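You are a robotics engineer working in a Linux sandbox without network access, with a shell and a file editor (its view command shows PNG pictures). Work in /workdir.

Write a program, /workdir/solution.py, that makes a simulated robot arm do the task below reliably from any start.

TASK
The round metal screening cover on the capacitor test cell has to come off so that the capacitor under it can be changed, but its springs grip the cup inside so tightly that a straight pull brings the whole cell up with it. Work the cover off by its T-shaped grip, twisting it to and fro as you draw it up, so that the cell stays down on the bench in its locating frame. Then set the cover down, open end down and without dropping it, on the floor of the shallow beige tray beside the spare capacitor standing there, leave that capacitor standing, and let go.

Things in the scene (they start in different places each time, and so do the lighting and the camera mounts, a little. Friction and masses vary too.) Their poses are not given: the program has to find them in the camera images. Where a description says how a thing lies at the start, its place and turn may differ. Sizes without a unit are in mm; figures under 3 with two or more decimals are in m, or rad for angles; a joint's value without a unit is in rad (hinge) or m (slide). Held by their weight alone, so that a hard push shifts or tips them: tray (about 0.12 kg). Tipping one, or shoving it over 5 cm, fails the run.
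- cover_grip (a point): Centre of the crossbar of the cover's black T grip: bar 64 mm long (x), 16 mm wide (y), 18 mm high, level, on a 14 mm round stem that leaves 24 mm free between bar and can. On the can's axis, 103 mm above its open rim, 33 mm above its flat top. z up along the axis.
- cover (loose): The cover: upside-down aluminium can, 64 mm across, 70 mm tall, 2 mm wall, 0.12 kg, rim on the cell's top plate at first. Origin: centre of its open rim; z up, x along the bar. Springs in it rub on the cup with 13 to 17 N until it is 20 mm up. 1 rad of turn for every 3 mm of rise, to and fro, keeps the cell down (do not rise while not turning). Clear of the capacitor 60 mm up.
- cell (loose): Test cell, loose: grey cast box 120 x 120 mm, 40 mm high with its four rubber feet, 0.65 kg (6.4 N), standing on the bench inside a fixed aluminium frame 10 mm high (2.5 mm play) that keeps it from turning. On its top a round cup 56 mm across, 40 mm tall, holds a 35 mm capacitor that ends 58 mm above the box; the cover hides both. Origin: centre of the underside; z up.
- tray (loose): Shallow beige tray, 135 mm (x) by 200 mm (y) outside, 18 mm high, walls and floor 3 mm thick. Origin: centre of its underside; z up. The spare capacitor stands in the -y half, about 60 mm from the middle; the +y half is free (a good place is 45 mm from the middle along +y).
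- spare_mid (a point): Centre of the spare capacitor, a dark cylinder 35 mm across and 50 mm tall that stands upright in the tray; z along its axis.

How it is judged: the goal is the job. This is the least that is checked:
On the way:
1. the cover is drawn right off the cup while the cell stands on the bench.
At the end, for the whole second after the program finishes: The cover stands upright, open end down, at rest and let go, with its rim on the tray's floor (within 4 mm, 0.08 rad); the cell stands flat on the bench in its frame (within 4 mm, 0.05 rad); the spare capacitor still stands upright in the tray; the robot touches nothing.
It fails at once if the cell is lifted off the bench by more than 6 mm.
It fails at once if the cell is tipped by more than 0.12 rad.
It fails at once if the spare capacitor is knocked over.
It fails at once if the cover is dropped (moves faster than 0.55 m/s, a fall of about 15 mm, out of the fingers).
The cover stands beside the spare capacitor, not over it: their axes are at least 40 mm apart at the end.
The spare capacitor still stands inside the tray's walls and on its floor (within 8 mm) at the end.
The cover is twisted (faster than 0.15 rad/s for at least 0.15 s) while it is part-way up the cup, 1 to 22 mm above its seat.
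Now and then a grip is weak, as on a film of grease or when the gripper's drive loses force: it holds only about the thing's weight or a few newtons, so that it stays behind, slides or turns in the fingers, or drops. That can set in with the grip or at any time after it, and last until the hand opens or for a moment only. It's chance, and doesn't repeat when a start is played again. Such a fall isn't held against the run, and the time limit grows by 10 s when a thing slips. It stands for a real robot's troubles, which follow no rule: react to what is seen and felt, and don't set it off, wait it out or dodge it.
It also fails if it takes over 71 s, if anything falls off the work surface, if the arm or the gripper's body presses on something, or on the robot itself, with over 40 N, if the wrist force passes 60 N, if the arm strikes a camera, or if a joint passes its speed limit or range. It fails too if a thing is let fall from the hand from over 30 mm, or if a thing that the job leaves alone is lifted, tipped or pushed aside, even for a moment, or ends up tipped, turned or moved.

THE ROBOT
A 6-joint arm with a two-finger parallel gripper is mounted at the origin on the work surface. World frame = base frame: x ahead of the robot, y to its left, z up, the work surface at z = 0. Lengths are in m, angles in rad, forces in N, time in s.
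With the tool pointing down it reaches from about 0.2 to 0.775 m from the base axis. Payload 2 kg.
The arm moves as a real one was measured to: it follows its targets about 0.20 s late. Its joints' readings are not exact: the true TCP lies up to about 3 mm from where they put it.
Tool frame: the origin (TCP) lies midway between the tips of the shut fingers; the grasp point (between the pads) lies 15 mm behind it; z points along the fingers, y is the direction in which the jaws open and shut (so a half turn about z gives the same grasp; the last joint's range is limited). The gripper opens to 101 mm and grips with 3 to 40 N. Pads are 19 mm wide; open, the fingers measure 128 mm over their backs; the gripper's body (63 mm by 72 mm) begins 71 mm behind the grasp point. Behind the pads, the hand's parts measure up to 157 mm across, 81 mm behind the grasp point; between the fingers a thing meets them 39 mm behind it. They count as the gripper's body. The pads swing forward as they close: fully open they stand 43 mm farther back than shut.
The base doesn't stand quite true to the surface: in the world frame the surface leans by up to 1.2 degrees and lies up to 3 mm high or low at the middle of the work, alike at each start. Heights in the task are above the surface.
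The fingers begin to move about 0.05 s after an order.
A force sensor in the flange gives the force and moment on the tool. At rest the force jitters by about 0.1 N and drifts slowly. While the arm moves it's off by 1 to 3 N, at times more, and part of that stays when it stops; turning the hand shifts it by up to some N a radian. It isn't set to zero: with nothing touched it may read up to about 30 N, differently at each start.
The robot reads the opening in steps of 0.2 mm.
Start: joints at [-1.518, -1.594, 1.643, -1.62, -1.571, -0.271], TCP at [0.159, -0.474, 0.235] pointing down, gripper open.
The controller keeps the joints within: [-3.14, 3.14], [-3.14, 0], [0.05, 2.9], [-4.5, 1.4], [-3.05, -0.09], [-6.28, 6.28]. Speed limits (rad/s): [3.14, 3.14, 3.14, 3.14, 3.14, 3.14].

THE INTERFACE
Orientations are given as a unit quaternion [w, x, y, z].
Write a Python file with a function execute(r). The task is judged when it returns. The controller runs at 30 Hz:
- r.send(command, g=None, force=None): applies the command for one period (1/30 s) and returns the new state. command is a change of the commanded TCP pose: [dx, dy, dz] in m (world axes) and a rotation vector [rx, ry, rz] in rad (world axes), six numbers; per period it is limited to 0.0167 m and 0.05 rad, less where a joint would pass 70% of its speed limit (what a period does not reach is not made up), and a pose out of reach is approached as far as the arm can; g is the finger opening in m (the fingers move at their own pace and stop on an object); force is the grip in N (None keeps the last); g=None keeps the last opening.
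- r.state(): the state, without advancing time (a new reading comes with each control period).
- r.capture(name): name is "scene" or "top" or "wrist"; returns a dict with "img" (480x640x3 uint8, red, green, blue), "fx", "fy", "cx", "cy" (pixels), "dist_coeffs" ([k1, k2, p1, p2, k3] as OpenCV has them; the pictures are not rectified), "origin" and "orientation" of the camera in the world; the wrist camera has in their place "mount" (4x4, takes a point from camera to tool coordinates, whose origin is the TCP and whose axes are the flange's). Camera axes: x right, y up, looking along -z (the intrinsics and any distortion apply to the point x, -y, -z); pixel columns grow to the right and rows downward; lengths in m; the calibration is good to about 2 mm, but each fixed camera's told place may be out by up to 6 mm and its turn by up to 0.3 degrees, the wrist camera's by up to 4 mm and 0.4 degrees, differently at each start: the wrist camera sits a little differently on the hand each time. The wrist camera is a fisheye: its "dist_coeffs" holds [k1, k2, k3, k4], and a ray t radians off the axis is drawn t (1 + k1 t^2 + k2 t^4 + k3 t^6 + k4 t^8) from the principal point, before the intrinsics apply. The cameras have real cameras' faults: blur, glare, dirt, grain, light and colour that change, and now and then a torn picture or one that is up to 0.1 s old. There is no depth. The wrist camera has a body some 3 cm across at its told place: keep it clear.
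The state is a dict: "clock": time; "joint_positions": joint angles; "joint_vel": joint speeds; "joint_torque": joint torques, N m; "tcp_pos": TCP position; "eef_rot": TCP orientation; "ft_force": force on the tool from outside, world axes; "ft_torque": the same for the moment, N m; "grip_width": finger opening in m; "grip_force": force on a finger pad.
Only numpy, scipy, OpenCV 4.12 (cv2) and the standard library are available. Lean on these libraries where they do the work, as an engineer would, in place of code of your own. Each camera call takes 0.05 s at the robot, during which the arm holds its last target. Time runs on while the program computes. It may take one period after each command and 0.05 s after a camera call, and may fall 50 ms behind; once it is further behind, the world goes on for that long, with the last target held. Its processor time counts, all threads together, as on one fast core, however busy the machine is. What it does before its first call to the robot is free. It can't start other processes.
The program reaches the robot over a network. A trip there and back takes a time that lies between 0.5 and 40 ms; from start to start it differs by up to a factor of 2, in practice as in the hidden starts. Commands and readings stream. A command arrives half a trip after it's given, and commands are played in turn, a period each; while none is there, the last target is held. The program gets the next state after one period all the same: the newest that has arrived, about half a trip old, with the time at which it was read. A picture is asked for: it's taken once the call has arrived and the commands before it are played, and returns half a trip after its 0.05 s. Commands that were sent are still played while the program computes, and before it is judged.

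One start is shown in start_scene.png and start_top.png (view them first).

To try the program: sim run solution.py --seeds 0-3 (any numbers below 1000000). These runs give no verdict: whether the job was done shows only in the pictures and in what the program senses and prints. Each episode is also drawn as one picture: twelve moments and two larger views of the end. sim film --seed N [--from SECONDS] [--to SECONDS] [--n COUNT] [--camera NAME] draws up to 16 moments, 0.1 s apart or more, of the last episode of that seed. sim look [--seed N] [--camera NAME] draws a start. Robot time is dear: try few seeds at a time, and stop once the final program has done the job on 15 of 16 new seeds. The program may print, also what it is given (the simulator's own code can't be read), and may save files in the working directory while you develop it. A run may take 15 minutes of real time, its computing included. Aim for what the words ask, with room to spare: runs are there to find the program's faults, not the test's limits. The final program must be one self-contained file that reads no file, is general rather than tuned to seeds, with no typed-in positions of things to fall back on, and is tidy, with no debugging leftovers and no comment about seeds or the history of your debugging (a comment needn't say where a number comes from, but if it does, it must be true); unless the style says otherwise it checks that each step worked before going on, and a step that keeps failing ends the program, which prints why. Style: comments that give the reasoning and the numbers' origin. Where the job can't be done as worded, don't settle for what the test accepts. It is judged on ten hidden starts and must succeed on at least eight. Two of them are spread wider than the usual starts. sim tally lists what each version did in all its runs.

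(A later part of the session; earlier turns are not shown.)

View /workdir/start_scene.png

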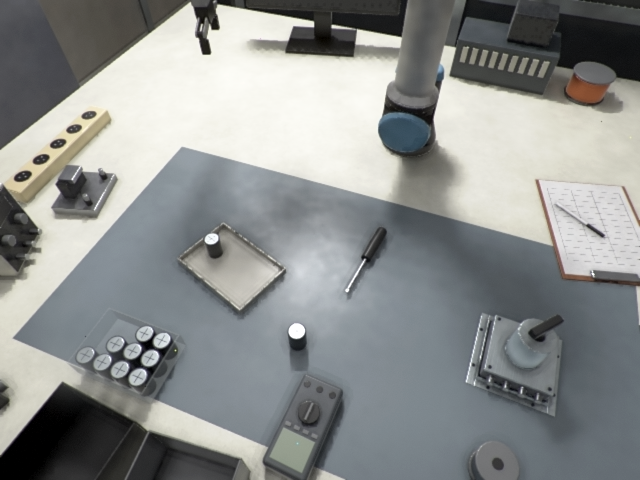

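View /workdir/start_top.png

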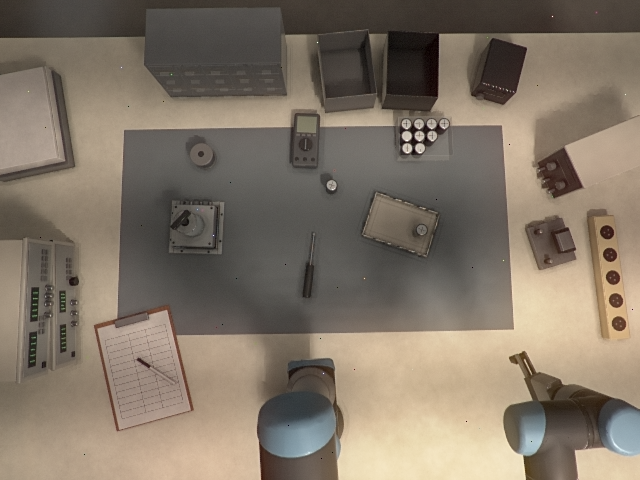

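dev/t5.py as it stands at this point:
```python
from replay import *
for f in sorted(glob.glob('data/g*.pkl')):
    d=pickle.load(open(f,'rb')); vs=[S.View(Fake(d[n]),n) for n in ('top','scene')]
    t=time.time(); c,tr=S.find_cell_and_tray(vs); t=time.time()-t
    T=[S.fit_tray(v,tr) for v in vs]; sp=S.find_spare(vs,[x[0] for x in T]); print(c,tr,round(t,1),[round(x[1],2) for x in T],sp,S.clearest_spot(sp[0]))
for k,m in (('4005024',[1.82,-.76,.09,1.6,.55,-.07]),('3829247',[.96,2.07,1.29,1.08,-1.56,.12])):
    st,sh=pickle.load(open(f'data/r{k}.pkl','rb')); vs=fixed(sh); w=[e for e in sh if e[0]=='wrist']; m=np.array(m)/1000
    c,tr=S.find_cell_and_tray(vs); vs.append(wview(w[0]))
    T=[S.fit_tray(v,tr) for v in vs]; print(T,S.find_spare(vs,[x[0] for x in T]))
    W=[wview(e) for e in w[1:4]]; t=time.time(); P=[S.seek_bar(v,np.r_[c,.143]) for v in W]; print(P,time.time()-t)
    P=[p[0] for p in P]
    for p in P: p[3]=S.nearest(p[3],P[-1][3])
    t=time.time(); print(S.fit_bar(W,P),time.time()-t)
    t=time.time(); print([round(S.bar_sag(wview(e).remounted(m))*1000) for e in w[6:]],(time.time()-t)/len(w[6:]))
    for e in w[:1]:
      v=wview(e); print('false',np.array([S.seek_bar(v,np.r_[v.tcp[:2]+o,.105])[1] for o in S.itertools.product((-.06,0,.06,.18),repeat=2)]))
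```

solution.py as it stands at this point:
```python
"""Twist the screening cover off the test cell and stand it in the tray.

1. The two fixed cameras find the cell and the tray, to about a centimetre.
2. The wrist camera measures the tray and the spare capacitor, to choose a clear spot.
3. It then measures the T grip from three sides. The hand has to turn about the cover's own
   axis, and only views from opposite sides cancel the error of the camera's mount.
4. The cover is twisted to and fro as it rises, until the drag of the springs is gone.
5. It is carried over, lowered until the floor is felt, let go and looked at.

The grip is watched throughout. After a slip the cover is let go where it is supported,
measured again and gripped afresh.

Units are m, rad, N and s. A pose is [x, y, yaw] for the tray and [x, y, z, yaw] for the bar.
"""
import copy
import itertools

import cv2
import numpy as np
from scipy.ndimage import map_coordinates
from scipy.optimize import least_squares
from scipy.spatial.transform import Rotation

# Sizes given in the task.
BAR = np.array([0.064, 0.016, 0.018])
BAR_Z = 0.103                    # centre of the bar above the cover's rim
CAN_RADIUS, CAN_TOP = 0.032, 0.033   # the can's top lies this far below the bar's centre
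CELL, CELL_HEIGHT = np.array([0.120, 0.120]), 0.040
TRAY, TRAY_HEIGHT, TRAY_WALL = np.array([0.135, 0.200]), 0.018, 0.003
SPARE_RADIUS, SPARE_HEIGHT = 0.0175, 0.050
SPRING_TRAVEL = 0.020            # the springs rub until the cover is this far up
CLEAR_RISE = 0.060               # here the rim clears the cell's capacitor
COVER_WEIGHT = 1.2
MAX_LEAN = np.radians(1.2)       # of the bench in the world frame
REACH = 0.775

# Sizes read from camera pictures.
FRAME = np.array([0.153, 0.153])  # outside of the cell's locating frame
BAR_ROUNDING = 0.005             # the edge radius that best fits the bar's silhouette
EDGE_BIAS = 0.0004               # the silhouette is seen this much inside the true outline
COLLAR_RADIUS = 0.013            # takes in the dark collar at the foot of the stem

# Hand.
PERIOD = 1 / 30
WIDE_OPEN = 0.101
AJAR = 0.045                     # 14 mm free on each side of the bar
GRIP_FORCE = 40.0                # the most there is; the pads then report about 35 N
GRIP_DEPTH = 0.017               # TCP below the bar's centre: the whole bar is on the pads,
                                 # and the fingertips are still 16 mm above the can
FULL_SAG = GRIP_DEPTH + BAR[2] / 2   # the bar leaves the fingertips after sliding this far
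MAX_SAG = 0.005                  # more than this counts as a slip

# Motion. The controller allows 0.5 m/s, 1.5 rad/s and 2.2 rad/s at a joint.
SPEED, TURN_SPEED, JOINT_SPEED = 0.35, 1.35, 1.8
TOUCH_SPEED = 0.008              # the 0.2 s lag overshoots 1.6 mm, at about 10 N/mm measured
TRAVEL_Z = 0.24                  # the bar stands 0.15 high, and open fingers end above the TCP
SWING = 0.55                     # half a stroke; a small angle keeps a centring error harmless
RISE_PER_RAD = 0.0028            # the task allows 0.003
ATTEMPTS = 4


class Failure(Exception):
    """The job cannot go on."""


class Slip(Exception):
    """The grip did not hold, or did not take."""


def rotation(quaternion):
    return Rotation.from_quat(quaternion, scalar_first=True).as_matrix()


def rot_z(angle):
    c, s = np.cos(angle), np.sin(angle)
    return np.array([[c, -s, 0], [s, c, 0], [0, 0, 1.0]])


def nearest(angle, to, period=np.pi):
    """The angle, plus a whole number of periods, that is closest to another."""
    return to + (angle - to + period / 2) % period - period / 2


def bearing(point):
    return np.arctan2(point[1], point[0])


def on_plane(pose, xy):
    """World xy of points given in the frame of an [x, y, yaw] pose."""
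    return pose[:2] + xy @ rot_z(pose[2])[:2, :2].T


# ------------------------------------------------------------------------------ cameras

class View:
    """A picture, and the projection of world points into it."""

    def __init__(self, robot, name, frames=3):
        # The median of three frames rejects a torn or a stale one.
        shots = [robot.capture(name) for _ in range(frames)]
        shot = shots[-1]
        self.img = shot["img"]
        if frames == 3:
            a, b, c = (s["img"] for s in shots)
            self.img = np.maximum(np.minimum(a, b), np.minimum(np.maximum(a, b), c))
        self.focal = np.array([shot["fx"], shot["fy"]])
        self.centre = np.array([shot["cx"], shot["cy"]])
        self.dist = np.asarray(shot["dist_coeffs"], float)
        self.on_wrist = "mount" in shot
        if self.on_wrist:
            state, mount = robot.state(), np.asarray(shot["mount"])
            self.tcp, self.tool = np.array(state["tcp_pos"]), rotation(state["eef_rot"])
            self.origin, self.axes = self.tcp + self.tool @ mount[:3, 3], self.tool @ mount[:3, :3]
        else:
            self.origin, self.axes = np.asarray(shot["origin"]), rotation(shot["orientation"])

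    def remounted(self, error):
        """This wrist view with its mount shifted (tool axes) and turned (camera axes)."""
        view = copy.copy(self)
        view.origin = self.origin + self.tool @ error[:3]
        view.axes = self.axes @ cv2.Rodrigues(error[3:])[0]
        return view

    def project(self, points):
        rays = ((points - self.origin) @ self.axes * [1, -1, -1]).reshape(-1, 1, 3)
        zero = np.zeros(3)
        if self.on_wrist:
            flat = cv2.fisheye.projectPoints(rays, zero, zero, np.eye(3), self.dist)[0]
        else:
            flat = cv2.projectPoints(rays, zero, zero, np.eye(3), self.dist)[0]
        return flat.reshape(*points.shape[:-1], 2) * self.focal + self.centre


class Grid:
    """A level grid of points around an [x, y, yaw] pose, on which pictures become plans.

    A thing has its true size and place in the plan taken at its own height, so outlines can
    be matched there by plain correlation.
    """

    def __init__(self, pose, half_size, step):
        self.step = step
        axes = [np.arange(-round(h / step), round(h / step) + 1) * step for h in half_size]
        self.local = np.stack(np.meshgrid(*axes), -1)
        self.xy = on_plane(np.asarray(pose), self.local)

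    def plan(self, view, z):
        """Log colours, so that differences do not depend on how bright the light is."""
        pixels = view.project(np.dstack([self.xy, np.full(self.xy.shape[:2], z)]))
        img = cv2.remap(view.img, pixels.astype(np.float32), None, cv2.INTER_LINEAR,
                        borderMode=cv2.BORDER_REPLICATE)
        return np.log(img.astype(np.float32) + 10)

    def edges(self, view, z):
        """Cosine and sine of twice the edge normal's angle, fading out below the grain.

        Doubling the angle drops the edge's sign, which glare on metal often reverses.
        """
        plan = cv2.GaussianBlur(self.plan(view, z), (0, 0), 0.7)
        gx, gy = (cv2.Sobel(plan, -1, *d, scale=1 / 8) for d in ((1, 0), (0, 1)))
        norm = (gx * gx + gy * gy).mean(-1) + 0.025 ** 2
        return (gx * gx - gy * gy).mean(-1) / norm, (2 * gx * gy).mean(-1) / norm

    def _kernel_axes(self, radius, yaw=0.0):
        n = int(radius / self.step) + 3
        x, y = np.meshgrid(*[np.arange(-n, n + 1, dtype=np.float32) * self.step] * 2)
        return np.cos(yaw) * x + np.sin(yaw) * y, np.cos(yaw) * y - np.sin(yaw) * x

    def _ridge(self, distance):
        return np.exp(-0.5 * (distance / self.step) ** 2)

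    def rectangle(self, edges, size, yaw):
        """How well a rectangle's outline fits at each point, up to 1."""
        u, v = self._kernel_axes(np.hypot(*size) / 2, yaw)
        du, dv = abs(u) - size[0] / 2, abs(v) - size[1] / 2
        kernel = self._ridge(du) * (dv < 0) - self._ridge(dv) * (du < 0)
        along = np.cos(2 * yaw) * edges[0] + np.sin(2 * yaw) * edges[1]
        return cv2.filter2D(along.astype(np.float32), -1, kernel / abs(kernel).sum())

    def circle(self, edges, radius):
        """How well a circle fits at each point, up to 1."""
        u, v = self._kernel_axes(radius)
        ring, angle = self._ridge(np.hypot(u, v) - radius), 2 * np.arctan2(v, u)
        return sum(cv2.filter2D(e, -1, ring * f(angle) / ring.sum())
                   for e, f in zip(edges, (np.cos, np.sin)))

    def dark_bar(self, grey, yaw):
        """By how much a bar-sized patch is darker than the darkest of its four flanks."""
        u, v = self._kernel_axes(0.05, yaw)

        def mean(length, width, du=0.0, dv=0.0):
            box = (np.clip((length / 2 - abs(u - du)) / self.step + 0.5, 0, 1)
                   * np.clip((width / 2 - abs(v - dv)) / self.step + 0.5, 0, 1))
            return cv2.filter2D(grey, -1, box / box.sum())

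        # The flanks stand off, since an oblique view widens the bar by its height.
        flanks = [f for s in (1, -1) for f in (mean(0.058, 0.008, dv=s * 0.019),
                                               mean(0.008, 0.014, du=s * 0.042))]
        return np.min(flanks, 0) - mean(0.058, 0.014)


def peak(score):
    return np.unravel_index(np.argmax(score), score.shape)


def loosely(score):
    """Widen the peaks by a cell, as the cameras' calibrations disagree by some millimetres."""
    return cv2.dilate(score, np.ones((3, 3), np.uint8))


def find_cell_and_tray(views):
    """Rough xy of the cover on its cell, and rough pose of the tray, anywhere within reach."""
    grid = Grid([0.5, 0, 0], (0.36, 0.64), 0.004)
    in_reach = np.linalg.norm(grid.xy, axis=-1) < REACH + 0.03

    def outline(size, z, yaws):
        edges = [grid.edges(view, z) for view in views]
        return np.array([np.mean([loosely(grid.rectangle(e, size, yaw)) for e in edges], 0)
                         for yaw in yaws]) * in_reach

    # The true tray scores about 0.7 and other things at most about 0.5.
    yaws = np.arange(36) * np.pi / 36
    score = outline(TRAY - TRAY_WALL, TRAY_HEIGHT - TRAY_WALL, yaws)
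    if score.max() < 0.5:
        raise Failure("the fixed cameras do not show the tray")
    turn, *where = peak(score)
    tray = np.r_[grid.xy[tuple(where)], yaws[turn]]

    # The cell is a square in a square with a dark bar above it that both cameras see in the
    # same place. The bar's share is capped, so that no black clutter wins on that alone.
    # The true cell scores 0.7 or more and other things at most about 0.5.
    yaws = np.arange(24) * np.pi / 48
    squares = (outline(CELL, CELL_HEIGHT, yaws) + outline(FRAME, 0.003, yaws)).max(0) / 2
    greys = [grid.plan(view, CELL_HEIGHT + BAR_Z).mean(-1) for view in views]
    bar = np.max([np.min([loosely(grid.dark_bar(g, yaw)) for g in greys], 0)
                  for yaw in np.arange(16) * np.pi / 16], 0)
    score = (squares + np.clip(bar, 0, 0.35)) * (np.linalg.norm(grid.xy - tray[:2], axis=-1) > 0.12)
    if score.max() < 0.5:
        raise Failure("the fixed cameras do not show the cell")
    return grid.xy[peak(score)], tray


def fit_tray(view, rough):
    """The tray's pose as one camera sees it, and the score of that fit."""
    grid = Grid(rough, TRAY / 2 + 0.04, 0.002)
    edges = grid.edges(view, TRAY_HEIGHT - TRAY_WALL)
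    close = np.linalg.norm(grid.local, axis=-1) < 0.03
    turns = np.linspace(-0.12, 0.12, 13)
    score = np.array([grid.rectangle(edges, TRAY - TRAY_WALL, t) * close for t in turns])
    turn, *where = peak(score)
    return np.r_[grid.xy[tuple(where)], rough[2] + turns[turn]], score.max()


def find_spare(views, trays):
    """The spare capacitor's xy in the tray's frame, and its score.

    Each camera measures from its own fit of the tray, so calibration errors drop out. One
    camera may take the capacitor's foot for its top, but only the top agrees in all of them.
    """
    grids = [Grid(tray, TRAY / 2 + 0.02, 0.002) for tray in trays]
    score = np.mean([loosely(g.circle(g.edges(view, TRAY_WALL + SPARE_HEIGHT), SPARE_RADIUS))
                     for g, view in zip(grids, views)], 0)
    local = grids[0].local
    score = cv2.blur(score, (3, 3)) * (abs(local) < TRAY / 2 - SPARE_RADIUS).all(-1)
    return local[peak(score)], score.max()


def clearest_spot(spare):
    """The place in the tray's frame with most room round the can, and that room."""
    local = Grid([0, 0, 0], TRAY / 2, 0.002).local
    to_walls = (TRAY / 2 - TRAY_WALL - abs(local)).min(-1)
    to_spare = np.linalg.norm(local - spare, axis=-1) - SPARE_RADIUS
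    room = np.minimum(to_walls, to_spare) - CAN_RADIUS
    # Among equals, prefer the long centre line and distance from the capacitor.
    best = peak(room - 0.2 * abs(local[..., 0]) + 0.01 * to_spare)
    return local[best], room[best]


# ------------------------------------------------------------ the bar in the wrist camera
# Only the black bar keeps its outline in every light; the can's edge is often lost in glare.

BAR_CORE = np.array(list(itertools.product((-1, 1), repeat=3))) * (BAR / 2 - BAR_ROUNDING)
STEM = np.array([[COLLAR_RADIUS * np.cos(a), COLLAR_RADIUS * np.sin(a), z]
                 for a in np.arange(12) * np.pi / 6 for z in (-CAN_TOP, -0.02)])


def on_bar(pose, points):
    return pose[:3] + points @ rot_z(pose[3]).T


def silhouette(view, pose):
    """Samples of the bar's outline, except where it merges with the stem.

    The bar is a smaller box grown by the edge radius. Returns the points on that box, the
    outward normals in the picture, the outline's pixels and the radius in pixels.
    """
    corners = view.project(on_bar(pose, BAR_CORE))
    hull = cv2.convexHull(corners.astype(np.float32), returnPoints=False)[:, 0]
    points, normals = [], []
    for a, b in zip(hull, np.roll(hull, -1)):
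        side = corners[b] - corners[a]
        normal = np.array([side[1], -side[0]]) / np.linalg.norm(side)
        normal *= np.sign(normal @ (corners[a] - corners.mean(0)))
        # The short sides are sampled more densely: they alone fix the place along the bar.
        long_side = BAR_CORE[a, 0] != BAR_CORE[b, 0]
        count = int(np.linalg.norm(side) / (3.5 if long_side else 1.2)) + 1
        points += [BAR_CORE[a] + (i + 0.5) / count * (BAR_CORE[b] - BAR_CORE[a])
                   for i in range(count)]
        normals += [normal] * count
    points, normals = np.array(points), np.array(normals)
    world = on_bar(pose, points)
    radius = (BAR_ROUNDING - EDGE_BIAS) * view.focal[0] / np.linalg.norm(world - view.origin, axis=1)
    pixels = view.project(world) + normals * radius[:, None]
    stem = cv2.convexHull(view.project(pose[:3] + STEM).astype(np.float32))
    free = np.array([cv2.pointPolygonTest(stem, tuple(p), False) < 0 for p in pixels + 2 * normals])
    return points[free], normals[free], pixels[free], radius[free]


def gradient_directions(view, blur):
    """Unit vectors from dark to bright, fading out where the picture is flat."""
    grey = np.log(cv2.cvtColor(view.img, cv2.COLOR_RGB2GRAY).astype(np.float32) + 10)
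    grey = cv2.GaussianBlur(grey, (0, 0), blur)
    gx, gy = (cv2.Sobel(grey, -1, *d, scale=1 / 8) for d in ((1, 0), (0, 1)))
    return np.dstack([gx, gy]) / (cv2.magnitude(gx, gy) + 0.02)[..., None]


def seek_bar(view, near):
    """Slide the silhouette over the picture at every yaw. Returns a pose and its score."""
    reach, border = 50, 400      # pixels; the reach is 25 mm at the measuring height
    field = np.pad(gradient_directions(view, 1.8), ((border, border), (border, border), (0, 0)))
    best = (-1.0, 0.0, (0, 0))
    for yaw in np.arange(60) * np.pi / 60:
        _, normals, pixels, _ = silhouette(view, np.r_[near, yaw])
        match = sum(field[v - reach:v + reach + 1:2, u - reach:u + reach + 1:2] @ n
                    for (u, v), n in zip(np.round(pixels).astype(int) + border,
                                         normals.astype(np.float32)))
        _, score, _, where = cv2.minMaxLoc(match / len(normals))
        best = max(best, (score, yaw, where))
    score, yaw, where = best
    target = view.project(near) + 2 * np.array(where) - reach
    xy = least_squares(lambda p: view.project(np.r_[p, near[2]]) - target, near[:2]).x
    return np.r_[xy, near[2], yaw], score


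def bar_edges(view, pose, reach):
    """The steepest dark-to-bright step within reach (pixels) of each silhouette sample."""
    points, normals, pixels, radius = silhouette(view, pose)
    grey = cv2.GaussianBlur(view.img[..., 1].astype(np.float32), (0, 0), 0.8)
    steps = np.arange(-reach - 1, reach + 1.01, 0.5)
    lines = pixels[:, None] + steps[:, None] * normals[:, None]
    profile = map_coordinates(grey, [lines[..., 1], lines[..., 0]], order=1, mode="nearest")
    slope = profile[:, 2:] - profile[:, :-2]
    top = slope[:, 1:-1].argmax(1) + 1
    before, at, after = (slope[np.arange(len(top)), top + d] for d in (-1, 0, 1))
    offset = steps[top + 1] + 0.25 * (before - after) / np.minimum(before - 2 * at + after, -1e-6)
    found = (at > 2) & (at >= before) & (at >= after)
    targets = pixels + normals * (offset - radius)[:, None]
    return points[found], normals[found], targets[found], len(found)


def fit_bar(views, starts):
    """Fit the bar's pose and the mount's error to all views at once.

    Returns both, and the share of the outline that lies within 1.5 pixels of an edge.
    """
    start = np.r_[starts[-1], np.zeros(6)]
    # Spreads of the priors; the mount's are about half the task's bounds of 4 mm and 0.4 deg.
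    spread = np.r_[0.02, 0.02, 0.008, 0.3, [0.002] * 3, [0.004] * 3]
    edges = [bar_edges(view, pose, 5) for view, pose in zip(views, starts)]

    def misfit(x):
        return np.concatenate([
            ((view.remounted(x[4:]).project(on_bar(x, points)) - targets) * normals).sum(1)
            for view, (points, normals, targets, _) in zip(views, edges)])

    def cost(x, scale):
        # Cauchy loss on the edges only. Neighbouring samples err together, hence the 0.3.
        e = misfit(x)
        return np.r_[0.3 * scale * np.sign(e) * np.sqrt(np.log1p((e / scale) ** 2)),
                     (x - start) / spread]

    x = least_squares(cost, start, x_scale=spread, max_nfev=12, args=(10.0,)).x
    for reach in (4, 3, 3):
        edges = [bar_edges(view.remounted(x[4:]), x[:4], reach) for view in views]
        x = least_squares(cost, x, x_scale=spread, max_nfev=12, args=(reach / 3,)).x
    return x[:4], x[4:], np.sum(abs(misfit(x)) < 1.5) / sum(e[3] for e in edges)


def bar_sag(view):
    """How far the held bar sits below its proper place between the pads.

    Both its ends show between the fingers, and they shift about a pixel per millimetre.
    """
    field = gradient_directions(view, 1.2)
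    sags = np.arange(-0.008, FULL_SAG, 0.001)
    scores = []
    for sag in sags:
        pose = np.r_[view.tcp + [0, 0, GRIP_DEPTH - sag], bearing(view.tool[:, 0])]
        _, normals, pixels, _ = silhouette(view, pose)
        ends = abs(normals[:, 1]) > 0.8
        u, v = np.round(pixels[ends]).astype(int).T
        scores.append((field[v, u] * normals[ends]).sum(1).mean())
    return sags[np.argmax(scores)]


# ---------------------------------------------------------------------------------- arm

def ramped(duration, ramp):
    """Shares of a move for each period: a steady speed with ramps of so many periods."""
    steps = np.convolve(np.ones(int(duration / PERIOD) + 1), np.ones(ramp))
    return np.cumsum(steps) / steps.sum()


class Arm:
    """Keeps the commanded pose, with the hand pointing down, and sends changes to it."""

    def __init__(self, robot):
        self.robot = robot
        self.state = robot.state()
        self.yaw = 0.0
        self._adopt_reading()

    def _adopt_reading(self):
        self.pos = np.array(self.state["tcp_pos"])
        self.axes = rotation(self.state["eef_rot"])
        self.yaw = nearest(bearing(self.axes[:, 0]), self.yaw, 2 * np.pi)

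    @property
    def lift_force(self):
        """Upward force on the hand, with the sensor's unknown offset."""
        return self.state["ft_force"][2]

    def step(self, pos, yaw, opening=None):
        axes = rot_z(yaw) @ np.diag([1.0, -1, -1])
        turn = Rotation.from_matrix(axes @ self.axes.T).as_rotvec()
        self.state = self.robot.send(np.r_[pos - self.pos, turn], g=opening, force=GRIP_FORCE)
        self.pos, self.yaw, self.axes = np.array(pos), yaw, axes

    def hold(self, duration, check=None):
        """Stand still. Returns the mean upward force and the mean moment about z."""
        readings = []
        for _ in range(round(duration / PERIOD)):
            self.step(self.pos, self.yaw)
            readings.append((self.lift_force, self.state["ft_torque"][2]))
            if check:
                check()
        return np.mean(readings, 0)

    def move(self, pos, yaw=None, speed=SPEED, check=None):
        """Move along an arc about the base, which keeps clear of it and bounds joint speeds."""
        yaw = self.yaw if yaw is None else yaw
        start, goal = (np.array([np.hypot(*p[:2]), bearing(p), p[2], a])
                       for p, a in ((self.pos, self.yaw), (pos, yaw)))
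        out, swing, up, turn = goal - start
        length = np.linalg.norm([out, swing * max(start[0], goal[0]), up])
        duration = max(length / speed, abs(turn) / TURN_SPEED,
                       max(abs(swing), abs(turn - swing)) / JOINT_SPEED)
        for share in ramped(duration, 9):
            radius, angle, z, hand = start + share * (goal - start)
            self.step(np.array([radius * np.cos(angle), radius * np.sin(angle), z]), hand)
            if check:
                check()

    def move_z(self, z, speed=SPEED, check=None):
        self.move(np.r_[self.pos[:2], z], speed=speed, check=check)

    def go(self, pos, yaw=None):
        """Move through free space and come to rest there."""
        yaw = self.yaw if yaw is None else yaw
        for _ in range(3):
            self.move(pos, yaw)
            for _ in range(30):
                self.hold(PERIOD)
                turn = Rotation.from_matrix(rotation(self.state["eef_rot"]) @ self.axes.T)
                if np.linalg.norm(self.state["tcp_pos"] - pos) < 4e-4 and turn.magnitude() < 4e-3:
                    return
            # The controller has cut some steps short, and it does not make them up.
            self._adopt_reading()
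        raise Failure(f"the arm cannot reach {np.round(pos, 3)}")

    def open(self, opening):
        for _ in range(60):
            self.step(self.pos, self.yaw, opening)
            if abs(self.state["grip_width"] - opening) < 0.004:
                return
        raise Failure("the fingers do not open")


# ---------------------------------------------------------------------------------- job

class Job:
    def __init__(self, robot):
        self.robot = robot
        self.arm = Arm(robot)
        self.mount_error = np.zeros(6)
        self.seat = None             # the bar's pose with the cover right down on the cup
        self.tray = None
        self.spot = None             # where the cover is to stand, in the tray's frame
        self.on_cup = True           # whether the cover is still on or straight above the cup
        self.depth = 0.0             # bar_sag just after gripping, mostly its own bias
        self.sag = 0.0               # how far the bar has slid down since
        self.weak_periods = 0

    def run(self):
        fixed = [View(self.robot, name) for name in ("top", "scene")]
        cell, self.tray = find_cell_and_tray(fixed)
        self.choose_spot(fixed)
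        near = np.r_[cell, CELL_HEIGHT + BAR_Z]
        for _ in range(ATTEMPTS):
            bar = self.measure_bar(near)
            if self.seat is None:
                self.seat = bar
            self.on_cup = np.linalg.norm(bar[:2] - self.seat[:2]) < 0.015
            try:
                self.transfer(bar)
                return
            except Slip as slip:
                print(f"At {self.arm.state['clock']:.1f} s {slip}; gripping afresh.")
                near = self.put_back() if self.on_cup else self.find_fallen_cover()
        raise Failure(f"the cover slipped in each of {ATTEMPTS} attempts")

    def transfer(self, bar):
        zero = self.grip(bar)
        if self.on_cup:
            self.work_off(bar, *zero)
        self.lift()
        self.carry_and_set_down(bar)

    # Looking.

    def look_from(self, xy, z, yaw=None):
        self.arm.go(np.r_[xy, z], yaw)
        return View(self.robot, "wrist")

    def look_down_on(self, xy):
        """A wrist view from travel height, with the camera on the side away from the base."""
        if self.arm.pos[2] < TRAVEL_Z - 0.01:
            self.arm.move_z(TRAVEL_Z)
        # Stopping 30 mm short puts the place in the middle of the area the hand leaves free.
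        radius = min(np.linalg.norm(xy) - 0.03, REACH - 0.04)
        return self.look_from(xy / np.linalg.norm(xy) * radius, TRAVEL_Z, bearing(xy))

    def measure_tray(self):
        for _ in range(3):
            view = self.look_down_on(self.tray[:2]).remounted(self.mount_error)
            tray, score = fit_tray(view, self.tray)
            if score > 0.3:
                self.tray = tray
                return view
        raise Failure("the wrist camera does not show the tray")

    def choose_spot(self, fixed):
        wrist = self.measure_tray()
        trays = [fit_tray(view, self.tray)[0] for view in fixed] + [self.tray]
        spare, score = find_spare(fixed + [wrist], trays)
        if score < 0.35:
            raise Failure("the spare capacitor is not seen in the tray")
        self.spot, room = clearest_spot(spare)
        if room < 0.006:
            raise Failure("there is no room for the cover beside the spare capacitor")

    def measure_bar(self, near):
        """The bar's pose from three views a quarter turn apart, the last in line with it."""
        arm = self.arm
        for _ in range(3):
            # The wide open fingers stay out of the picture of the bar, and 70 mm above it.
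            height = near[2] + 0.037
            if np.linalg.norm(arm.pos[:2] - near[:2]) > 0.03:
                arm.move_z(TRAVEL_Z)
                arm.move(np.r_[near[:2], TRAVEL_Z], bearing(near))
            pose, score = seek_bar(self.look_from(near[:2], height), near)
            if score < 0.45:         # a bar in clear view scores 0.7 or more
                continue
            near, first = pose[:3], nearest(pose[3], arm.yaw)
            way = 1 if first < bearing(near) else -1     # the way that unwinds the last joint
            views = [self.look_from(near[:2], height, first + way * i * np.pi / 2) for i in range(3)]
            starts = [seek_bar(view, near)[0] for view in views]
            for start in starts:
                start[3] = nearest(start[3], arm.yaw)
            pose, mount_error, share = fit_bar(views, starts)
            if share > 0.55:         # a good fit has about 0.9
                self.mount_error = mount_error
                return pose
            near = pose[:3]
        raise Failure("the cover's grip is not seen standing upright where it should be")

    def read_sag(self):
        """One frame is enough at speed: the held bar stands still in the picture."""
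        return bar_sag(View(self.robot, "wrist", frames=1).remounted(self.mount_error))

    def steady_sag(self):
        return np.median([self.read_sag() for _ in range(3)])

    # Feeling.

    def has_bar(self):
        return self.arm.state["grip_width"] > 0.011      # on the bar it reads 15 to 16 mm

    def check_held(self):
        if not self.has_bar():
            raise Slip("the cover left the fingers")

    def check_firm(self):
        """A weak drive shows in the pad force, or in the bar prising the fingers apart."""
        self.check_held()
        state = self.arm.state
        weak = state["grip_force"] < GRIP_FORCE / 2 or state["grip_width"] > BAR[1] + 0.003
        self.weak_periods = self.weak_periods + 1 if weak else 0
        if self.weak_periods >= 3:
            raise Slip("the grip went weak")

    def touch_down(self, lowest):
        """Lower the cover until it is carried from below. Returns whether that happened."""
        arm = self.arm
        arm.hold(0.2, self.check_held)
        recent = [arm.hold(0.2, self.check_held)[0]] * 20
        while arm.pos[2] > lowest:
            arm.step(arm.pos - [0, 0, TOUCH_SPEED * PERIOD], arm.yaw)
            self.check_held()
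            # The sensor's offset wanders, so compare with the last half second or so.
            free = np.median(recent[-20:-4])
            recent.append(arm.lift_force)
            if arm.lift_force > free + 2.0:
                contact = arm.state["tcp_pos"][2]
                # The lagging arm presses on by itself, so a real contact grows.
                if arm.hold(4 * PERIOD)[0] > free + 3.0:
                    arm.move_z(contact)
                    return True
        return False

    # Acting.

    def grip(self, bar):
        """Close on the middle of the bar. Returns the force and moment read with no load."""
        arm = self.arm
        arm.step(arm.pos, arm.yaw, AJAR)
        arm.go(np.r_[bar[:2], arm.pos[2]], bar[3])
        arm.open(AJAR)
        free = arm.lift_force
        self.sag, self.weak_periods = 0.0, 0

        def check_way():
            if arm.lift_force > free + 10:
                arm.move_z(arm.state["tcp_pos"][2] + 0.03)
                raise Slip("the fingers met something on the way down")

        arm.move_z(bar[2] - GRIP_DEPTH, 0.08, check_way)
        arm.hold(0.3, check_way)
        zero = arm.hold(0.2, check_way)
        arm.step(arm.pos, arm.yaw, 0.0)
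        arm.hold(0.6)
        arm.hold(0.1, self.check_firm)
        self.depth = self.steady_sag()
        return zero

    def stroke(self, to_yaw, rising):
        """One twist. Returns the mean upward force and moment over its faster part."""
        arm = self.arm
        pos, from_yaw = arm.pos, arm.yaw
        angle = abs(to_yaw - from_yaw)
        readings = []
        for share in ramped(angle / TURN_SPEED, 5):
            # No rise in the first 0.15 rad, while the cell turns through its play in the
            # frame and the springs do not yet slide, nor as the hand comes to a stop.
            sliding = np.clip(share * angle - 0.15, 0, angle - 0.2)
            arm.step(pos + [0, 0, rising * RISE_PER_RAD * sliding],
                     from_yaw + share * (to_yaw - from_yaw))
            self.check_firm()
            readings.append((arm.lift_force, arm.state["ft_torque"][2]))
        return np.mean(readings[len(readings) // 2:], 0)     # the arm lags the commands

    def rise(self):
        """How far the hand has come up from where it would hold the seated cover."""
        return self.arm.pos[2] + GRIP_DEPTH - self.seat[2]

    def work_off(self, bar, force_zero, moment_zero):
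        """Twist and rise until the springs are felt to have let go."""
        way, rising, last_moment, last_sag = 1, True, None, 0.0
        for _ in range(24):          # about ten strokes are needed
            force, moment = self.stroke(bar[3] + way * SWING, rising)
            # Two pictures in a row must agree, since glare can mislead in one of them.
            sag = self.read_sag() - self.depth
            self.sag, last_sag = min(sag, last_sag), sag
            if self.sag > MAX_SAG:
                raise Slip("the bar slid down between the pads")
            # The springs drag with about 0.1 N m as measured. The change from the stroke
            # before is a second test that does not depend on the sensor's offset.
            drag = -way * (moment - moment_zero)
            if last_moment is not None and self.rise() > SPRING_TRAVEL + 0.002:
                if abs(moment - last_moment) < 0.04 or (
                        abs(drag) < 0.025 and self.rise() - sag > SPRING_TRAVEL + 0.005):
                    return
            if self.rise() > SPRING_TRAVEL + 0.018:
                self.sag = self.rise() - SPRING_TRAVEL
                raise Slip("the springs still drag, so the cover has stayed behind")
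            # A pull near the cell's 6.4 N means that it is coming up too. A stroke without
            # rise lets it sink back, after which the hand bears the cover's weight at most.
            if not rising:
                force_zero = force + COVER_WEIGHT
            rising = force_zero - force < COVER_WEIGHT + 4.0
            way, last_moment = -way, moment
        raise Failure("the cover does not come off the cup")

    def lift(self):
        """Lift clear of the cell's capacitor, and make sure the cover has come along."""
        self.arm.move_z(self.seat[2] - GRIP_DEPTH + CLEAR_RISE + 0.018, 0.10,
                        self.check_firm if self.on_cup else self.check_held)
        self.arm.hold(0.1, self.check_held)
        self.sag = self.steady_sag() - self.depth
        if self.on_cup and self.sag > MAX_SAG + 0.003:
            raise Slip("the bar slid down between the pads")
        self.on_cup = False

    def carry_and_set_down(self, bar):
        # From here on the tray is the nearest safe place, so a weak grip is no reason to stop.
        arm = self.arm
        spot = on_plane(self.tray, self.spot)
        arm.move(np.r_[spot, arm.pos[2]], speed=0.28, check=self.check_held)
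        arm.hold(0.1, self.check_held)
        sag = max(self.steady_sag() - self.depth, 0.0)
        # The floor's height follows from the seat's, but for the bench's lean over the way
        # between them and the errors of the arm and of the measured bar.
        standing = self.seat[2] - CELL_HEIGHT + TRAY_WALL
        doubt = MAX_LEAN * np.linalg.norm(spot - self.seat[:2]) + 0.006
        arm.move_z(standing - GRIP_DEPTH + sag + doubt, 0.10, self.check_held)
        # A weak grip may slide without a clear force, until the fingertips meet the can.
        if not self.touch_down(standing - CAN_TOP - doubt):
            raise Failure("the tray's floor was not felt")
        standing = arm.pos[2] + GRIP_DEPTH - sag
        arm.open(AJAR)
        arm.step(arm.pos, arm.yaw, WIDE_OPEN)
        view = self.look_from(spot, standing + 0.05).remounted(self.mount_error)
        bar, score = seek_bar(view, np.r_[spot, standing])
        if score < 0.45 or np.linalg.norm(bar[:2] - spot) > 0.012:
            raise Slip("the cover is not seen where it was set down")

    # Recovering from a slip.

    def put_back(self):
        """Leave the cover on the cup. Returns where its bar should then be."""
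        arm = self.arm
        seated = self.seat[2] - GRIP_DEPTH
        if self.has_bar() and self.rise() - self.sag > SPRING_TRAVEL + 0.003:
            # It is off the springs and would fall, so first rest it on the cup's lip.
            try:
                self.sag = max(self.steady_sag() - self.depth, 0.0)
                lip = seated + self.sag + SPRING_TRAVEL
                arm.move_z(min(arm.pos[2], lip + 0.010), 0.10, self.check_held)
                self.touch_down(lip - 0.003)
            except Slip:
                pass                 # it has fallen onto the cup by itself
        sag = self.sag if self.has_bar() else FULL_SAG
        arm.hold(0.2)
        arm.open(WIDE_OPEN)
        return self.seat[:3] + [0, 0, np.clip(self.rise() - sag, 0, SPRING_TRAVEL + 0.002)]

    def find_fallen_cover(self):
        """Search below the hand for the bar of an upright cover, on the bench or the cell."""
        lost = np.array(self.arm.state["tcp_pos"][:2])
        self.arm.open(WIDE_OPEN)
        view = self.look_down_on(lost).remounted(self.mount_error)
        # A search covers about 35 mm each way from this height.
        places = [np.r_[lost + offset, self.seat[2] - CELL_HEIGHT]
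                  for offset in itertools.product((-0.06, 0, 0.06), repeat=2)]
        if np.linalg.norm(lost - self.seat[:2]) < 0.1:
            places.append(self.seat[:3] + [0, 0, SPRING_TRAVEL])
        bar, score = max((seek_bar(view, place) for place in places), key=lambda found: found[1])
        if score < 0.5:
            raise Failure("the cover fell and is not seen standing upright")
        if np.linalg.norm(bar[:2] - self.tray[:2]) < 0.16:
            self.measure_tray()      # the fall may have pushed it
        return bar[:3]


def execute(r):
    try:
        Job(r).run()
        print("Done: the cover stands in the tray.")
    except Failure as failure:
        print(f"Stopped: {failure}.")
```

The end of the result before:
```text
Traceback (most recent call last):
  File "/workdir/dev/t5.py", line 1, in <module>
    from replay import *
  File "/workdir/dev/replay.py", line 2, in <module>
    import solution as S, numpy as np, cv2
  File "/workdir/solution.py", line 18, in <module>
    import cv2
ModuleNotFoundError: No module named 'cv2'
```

```bash
cd /workdir; python3 dev/t5.py
```

```text
[ 0.58 -0.22] [0.6   0.284 3.054] 2.8 [np.float32(0.84), np.float32(0.87)] (array([-0.002,  0.042]), np.float32(0.59493893)) (array([ 0.   , -0.036]), np.float64(0.028525636812524652))
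[0.496 0.228] [ 0.576 -0.252  0.175] 2.8 [np.float32(0.65), np.float32(0.81)] (array([ 0.014, -0.048]), np.float32(0.6204362)) (array([0.   , 0.032]), np.float64(0.03171576201698781))
[ 0.408 -0.26 ] [0.532 0.36  0.262] 2.8 [np.float32(0.8), np.float32(0.79)] (array([ 0.018, -0.052]), np.float32(0.628629)) (array([0.   , 0.032]), np.float64(0.0325))
[0.492 0.28 ] [ 0.448 -0.268  2.88 ] 2.8 [np.float32(0.69), np.float32(0.82)] (array([-0.012,  0.038]), np.float32(0.62465435)) (array([ 0.   , -0.038]), np.float64(0.027000000000000003))
[0.612 0.248] [ 0.46  -0.228  0.175] 2.8 [np.float32(0.69), np.float32(0.84)] (array([ 0.004, -0.034]), np.float32(0.70128644)) (array([0.  , 0.04]), np.float64(0.024608029254595626))
[0.564 0.3  ] [ 0.588 -0.248  0.   ] 2.8 [np.float32(0.68), np.float32(0.85)] (array([-0.008, -0.028]), np.float32(0.60642767)) (array([0.   , 0.044]), np.float64(0.021000000000000005))
[0.588 0.244] [ 0.524 -0.176  2.793] 2.7 [np.float32(0.67), np.float32(0.8)] (array([-0.026,  0.028]), np.float32(0.57363725)) (array([ 0.004, -0.04 ]), np.float64(0.024823616704248194))
[ 0.552 -0.216] [0.544 0.184 2.88 ] 2.8 [np.float32(0.73), np.float32(0.81)] (array([-0.028,  0.04 ]), np.float32(0.64251596)) (array([ 0.002, -0.034]), np.float64(0.03034985911070852))
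[0.556 0.4  ] [ 0.524 -0.256  3.054] 2.8 [np.float32(0.69), np.float32(0.79)] (array([-0.026,  0.052]), np.float32(0.59908706)) (array([ 0.   , -0.032]), np.float64(0.0325))
[0.476 0.312] [ 0.664 -0.148  3.054] 2.8 [np.float32(0.61), np.float32(0.77)] (array([-0.012,  0.042]), np.float32(0.63591164)) (array([ 0.   , -0.036]), np.float64(0.028999999999999998))
[(array([ 0.574, -0.24 ,  0.155]), np.float32(0.65452474)), (array([ 0.563, -0.248,  0.135]), np.float32(0.8090143)), (array([ 0.572, -0.242,  0.135]), np.float32(0.8283139))] (array([ 0.014, -0.05 ]), np.float32(0.5641413))
[(array([0.501, 0.23 , 0.143, 1.676]), 0.814361572265625), (array([0.496, 0.233, 0.143, 1.676]), 0.8247240781784058), (array([0.495, 0.228, 0.143, 1.676]), 0.8285496830940247)] 0.7055697441101074
(array([0.497, 0.229, 0.144, 1.679]), array([ 0.002, -0.001,  0.   ,  0.002,  0.001, -0.   ]), np.float64(0.9952380952380953)) 0.262204647064209
[3, 2, 4, 2, 4, 2, 4, 2, 4, 2, 3, 2, 3, 4, 3, 6] 0.08463793992996216
false [0.276 0.424 0.408 0.427 0.397 0.349 0.42  0.127 0.439 0.357 0.432 0.583 0.068 0.023 0.01  0.009]
[(array([0.595, 0.294, 3.074]), np.float32(0.8427032)), (array([0.604, 0.286, 3.074]), np.float32(0.8679306)), (array([0.598, 0.288, 3.054]), np.float32(0.9050767))] (array([-0.002,  0.042]), np.float32(0.62292135))
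[(array([ 0.579, -0.218,  0.143,  0.105]), 0.8329174518585205), (array([ 0.573, -0.224,  0.143,  0.105]), 0.8645208477973938), (array([ 0.579, -0.231,  0.143,  0.105]), 0.8294101357460022)] 0.6958222389221191
(array([ 0.578, -0.224,  0.152,  0.109]), array([ 0.001,  0.002,  0.001,  0.001, -0.002,  0.   ]), np.float64(0.9601769911504425)) 0.26874804496765137
[2, 3, 25, 7, 8, 7, 8, 7, 8, 7, 8] 0.08885171196677467
false [0.539 0.518 0.545 0.545 0.538 0.449 0.513 0.331 0.562 0.563 0.565 0.338 0.028 0.017 0.037 0.317]
```

```bash
cd /workdir; python3 - <<'E'
s=open('solution.py').read()
s=s.replace("            if score < 0.45:         # a bar in clear view scores 0.7 or more\n","            if score < BAR_SEEN:\n")
s=s.replace("if score < 0.45 or np","if score < BAR_SEEN or np").replace("        if score < 0.5:\n            raise Failure(\"the cover fell","        if score < BAR_SEEN:\n            raise Failure(\"the cover fell")
s=s.replace("# Hand.\n","# seek_bar scores the bar 0.7 or more, and other dark things up to about 0.58.\nBAR_SEEN = 0.55\n\n# Hand.\n")
s=s.replace("self.carry_and_set_down(bar)","self.carry_and_set_down()").replace("def carry_and_set_down(self, bar)","def carry_and_set_down(self)")
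open('solution.py','w').write(s)
E
cat > dev/trace.py <<'E'

def _trace(cls,name):
    f=getattr(cls,name)
    def g(self,*a,**k):
        out=f(self,*a,**k)
        print('%.1f'%self.arm.state['clock'],name,np.round(out,4) if isinstance(out,(np.ndarray,float,bool)) else '', 'z=%.4f'%self.arm.pos[2]); return out
    setattr(cls,name,g)
for _n in ('choose_spot','measure_bar','grip','work_off','steady_sag','touch_down','put_back','find_fallen_cover'): _trace(Job,_n)
def _tr2(name,pick):
    f=globals()[name]
    def g(*a):
        out=f(*a); print('   ',name,pick(out)); return out
    globals()[name]=g
_tr2('fit_bar',lambda o:round(o[2],2)); _tr2('clearest_spot',lambda o:(o[0],round(o[1],3))); _tr2('seek_bar',lambda o:(o[0].round(3),round(o[1],2)))
E
cat solution.py dev/trace.py dev/log_tail.py > dev/run.py; sim run dev/run.py --seeds 1-4
```

```text
seed 1: stopped at 37.28 s: the program stopped with an error, or used up its computing time (37.28 s, 1.12 s of it while the program computed)
  peaks (forces smoothed over 0.04 s; joint_speed as a share of its limit): {'wrist_N': 13.79, 'joint_speed': 0.43}
  printed:
    Traceback (most recent call last):
      File "/workdir/dev/run.py", line 810, in execute
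        try: _execute(L)
             ~~~~~~~~^^^
      File "/workdir/dev/run.py", line 780, in execute
        Job(r).run()
        ~~~~~~~~~~^^
      File "/workdir/dev/run.py", line 518, in run
        self.transfer(bar)
        ~~~~~~~~~~~~~^^^^^
      File "/workdir/dev/run.py", line 530, in transfer
        self.carry_and_set_down()
        ~~~~~~~~~~~~~~~~~~~~~~~^^
      File "/workdir/dev/run.py", line 730, in carry_and_set_down
        if not self.touch_down(standing - CAN_TOP - doubt):
               ~~~~~~~~~~~~~~~^^^^^^^^^^^^^^^^^^^^^^^^^^^^
      File "/workdir/dev/run.py", line 789, in g
        print('%.1f'%self.arm.state['clock'],name,np.round(out,4) if isinstance(out,(np.ndarray,float,bool)) else '', 'z=%.4f'%self.arm.pos[2]); return out
                                                  ~~~~~~~~^^^^^^^
    numpy._core._exceptions._UFuncOutputCastingError: Cannot cast ufunc 'multiply' output from dtype('float64') to dtype('bool') with casting rule 'same_kind'
        clearest_spot (array([ 0.   , -0.036]), np.float64(0.029))
    5.0 choose_spot  z=0.2400
        seek_bar (array([ 0.574, -0.219,  0.143,  0.105]), 0.86)
        seek_bar (array([ 0.572, -0.222,  0.143,  0.105]), 0.84)
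        seek_bar (array([ 0.581, -0.218,  0.143,  0.105]), 0.75)
        seek_bar (array([ 0.586, -0.227,  0.143,  0.105]), 0.87)
        fit_bar 0.99
    13.5 measure_bar [ 0.5784 -0.224   0.152  -3.0347] z=0.1800
    16.6 steady_sag 0.0 z=0.1350
    16.6 grip [-3.4134  0.1117] z=0.1350
    27.6 work_off  z=0.1612
    28.6 steady_sag 0.001 z=0.2130
    31.3 steady_sag 0.002 z=0.2130
    /workdir/data/r3829247.pkl end clock 37.275
seed 2: stopped at 31.74 s: the program stopped with an error, or used up its computing time (31.74 s, 1.07 s of it while the program computed)
  peaks (forces smoothed over 0.04 s; joint_speed as a share of its limit): {'wrist_N': 14.07, 'joint_speed': 0.43}
  printed:
    Traceback (most recent call last):
      File "/workdir/dev/run.py", line 810, in execute
        try: _execute(L)
             ~~~~~~~~^^^
      File "/workdir/dev/run.py", line 780, in execute
        Job(r).run()
        ~~~~~~~~~~^^
      File "/workdir/dev/run.py", line 518, in run
        self.transfer(bar)
        ~~~~~~~~~~~~~^^^^^
      File "/workdir/dev/run.py", line 530, in transfer
        self.carry_and_set_down()
        ~~~~~~~~~~~~~~~~~~~~~~~^^
      File "/workdir/dev/run.py", line 730, in carry_and_set_down
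        if not self.touch_down(standing - CAN_TOP - doubt):
               ~~~~~~~~~~~~~~~^^^^^^^^^^^^^^^^^^^^^^^^^^^^
      File "/workdir/dev/run.py", line 789, in g
        print('%.1f'%self.arm.state['clock'],name,np.round(out,4) if isinstance(out,(np.ndarray,float,bool)) else '', 'z=%.4f'%self.arm.pos[2]); return out
                                                  ~~~~~~~~^^^^^^^
    numpy._core._exceptions._UFuncOutputCastingError: Cannot cast ufunc 'multiply' output from dtype('float64') to dtype('bool') with casting rule 'same_kind'
        clearest_spot (array([ 0.006, -0.04 ]), np.float64(0.025))
    3.2 choose_spot  z=0.2400
        seek_bar (array([0.582, 0.24 , 0.143, 0.314]), 0.83)
        seek_bar (array([0.581, 0.24 , 0.143, 0.314]), 0.85)
        seek_bar (array([0.586, 0.239, 0.143, 0.314]), 0.76)
        seek_bar (array([0.587, 0.244, 0.143, 0.314]), 0.8)
        fit_bar 0.96
    11.2 measure_bar [0.584  0.2418 0.1443 3.4347] z=0.1800
    14.4 steady_sag 0.001 z=0.1273
    14.4 grip [-11.6687   0.0695] z=0.1273
    25.4 work_off  z=0.1535
    26.3 steady_sag 0.001 z=0.2053
    28.4 steady_sag 0.0 z=0.2053
    /workdir/data/r3943364.pkl end clock 31.7417
seed 3: stopped at 35.39 s: the program stopped with an error, or used up its computing time (35.39 s, 1.02 s of it while the program computed)
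  peaks (forces smoothed over 0.04 s; joint_speed as a share of its limit): {'wrist_N': 14.91, 'joint_speed': 0.43}
  printed:
    Traceback (most recent call last):
      File "/workdir/dev/run.py", line 810, in execute
        try: _execute(L)
             ~~~~~~~~^^^
      File "/workdir/dev/run.py", line 780, in execute
        Job(r).run()
        ~~~~~~~~~~^^
      File "/workdir/dev/run.py", line 518, in run
        self.transfer(bar)
        ~~~~~~~~~~~~~^^^^^
      File "/workdir/dev/run.py", line 530, in transfer
        self.carry_and_set_down()
        ~~~~~~~~~~~~~~~~~~~~~~~^^
      File "/workdir/dev/run.py", line 730, in carry_and_set_down
        if not self.touch_down(standing - CAN_TOP - doubt):
               ~~~~~~~~~~~~~~~^^^^^^^^^^^^^^^^^^^^^^^^^^^^
      File "/workdir/dev/run.py", line 789, in g
        print('%.1f'%self.arm.state['clock'],name,np.round(out,4) if isinstance(out,(np.ndarray,float,bool)) else '', 'z=%.4f'%self.arm.pos[2]); return out
                                                  ~~~~~~~~^^^^^^^
    numpy._core._exceptions._UFuncOutputCastingError: Cannot cast ufunc 'multiply' output from dtype('float64') to dtype('bool') with casting rule 'same_kind'
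        clearest_spot (array([ 0.002, -0.034]), np.float64(0.03))
    4.3 choose_spot  z=0.2400
        seek_bar (array([ 0.546, -0.206,  0.143,  1.676]), 0.85)
        seek_bar (array([ 0.549, -0.205,  0.143,  1.676]), 0.83)
        seek_bar (array([ 0.545, -0.21 ,  0.143,  1.728]), 0.7)
        seek_bar (array([ 0.55 , -0.213,  0.143,  1.676]), 0.87)
        fit_bar 0.96
    13.0 measure_bar [ 0.5493 -0.2086  0.1521  1.6848] z=0.1800
    16.0 steady_sag 0.001 z=0.1351
    16.0 grip [ 0.511  -0.0067] z=0.1351
    27.1 work_off  z=0.1612
    28.0 steady_sag 0.001 z=0.2131
    30.1 steady_sag 0.001 z=0.2131
    /workdir/data/r4073624.pkl end clock 35.3917
seed 4: stopped at 33.03 s: the program stopped with an error, or used up its computing time (33.03 s, 1.1 s of it while the program computed)
  peaks (forces smoothed over 0.04 s; joint_speed as a share of its limit): {'wrist_N': 15.23, 'joint_speed': 0.43}
  printed:
    Traceback (most recent call last):
      File "/workdir/dev/run.py", line 810, in execute
        try: _execute(L)
             ~~~~~~~~^^^
      File "/workdir/dev/run.py", line 780, in execute
        Job(r).run()
        ~~~~~~~~~~^^
      File "/workdir/dev/run.py", line 518, in run
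        self.transfer(bar)
        ~~~~~~~~~~~~~^^^^^
      File "/workdir/dev/run.py", line 530, in transfer
        self.carry_and_set_down()
        ~~~~~~~~~~~~~~~~~~~~~~~^^
      File "/workdir/dev/run.py", line 730, in carry_and_set_down
        if not self.touch_down(standing - CAN_TOP - doubt):
               ~~~~~~~~~~~~~~~^^^^^^^^^^^^^^^^^^^^^^^^^^^^
      File "/workdir/dev/run.py", line 789, in g
        print('%.1f'%self.arm.state['clock'],name,np.round(out,4) if isinstance(out,(np.ndarray,float,bool)) else '', 'z=%.4f'%self.arm.pos[2]); return out
                                                  ~~~~~~~~^^^^^^^
    numpy._core._exceptions._UFuncOutputCastingError: Cannot cast ufunc 'multiply' output from dtype('float64') to dtype('bool') with casting rule 'same_kind'
        clearest_spot (array([ 0.   , -0.038]), np.float64(0.027))
    2.9 choose_spot  z=0.2400
        seek_bar (array([0.499, 0.285, 0.143, 2.723]), 0.86)
        seek_bar (array([0.498, 0.284, 0.143, 2.723]), 0.84)
        seek_bar (array([0.498, 0.286, 0.143, 2.723]), 0.88)
        seek_bar (array([0.496, 0.286, 0.143, 2.723]), 0.82)
        fit_bar 0.9
    12.0 measure_bar [0.4968 0.285  0.1396 2.7411] z=0.1800
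    15.1 steady_sag 0.025 z=0.1226
    15.1 grip [-2.6518  0.0877] z=0.1226
    26.1 work_off  z=0.1488
    27.1 steady_sag 0.001 z=0.2006
    29.7 steady_sag 0.001 z=0.2006
    /workdir/data/r3839688.pkl end clock 33.0333
seed 1 drawn, picture: /workdir/pics/film_19_1.png
seed 2 drawn, picture: /workdir/pics/film_19_2.png
seed 3 drawn, picture: /workdir/pics/film_19_3.png
seed 4 drawn, picture: /workdir/pics/film_19_4.png
4 run
```

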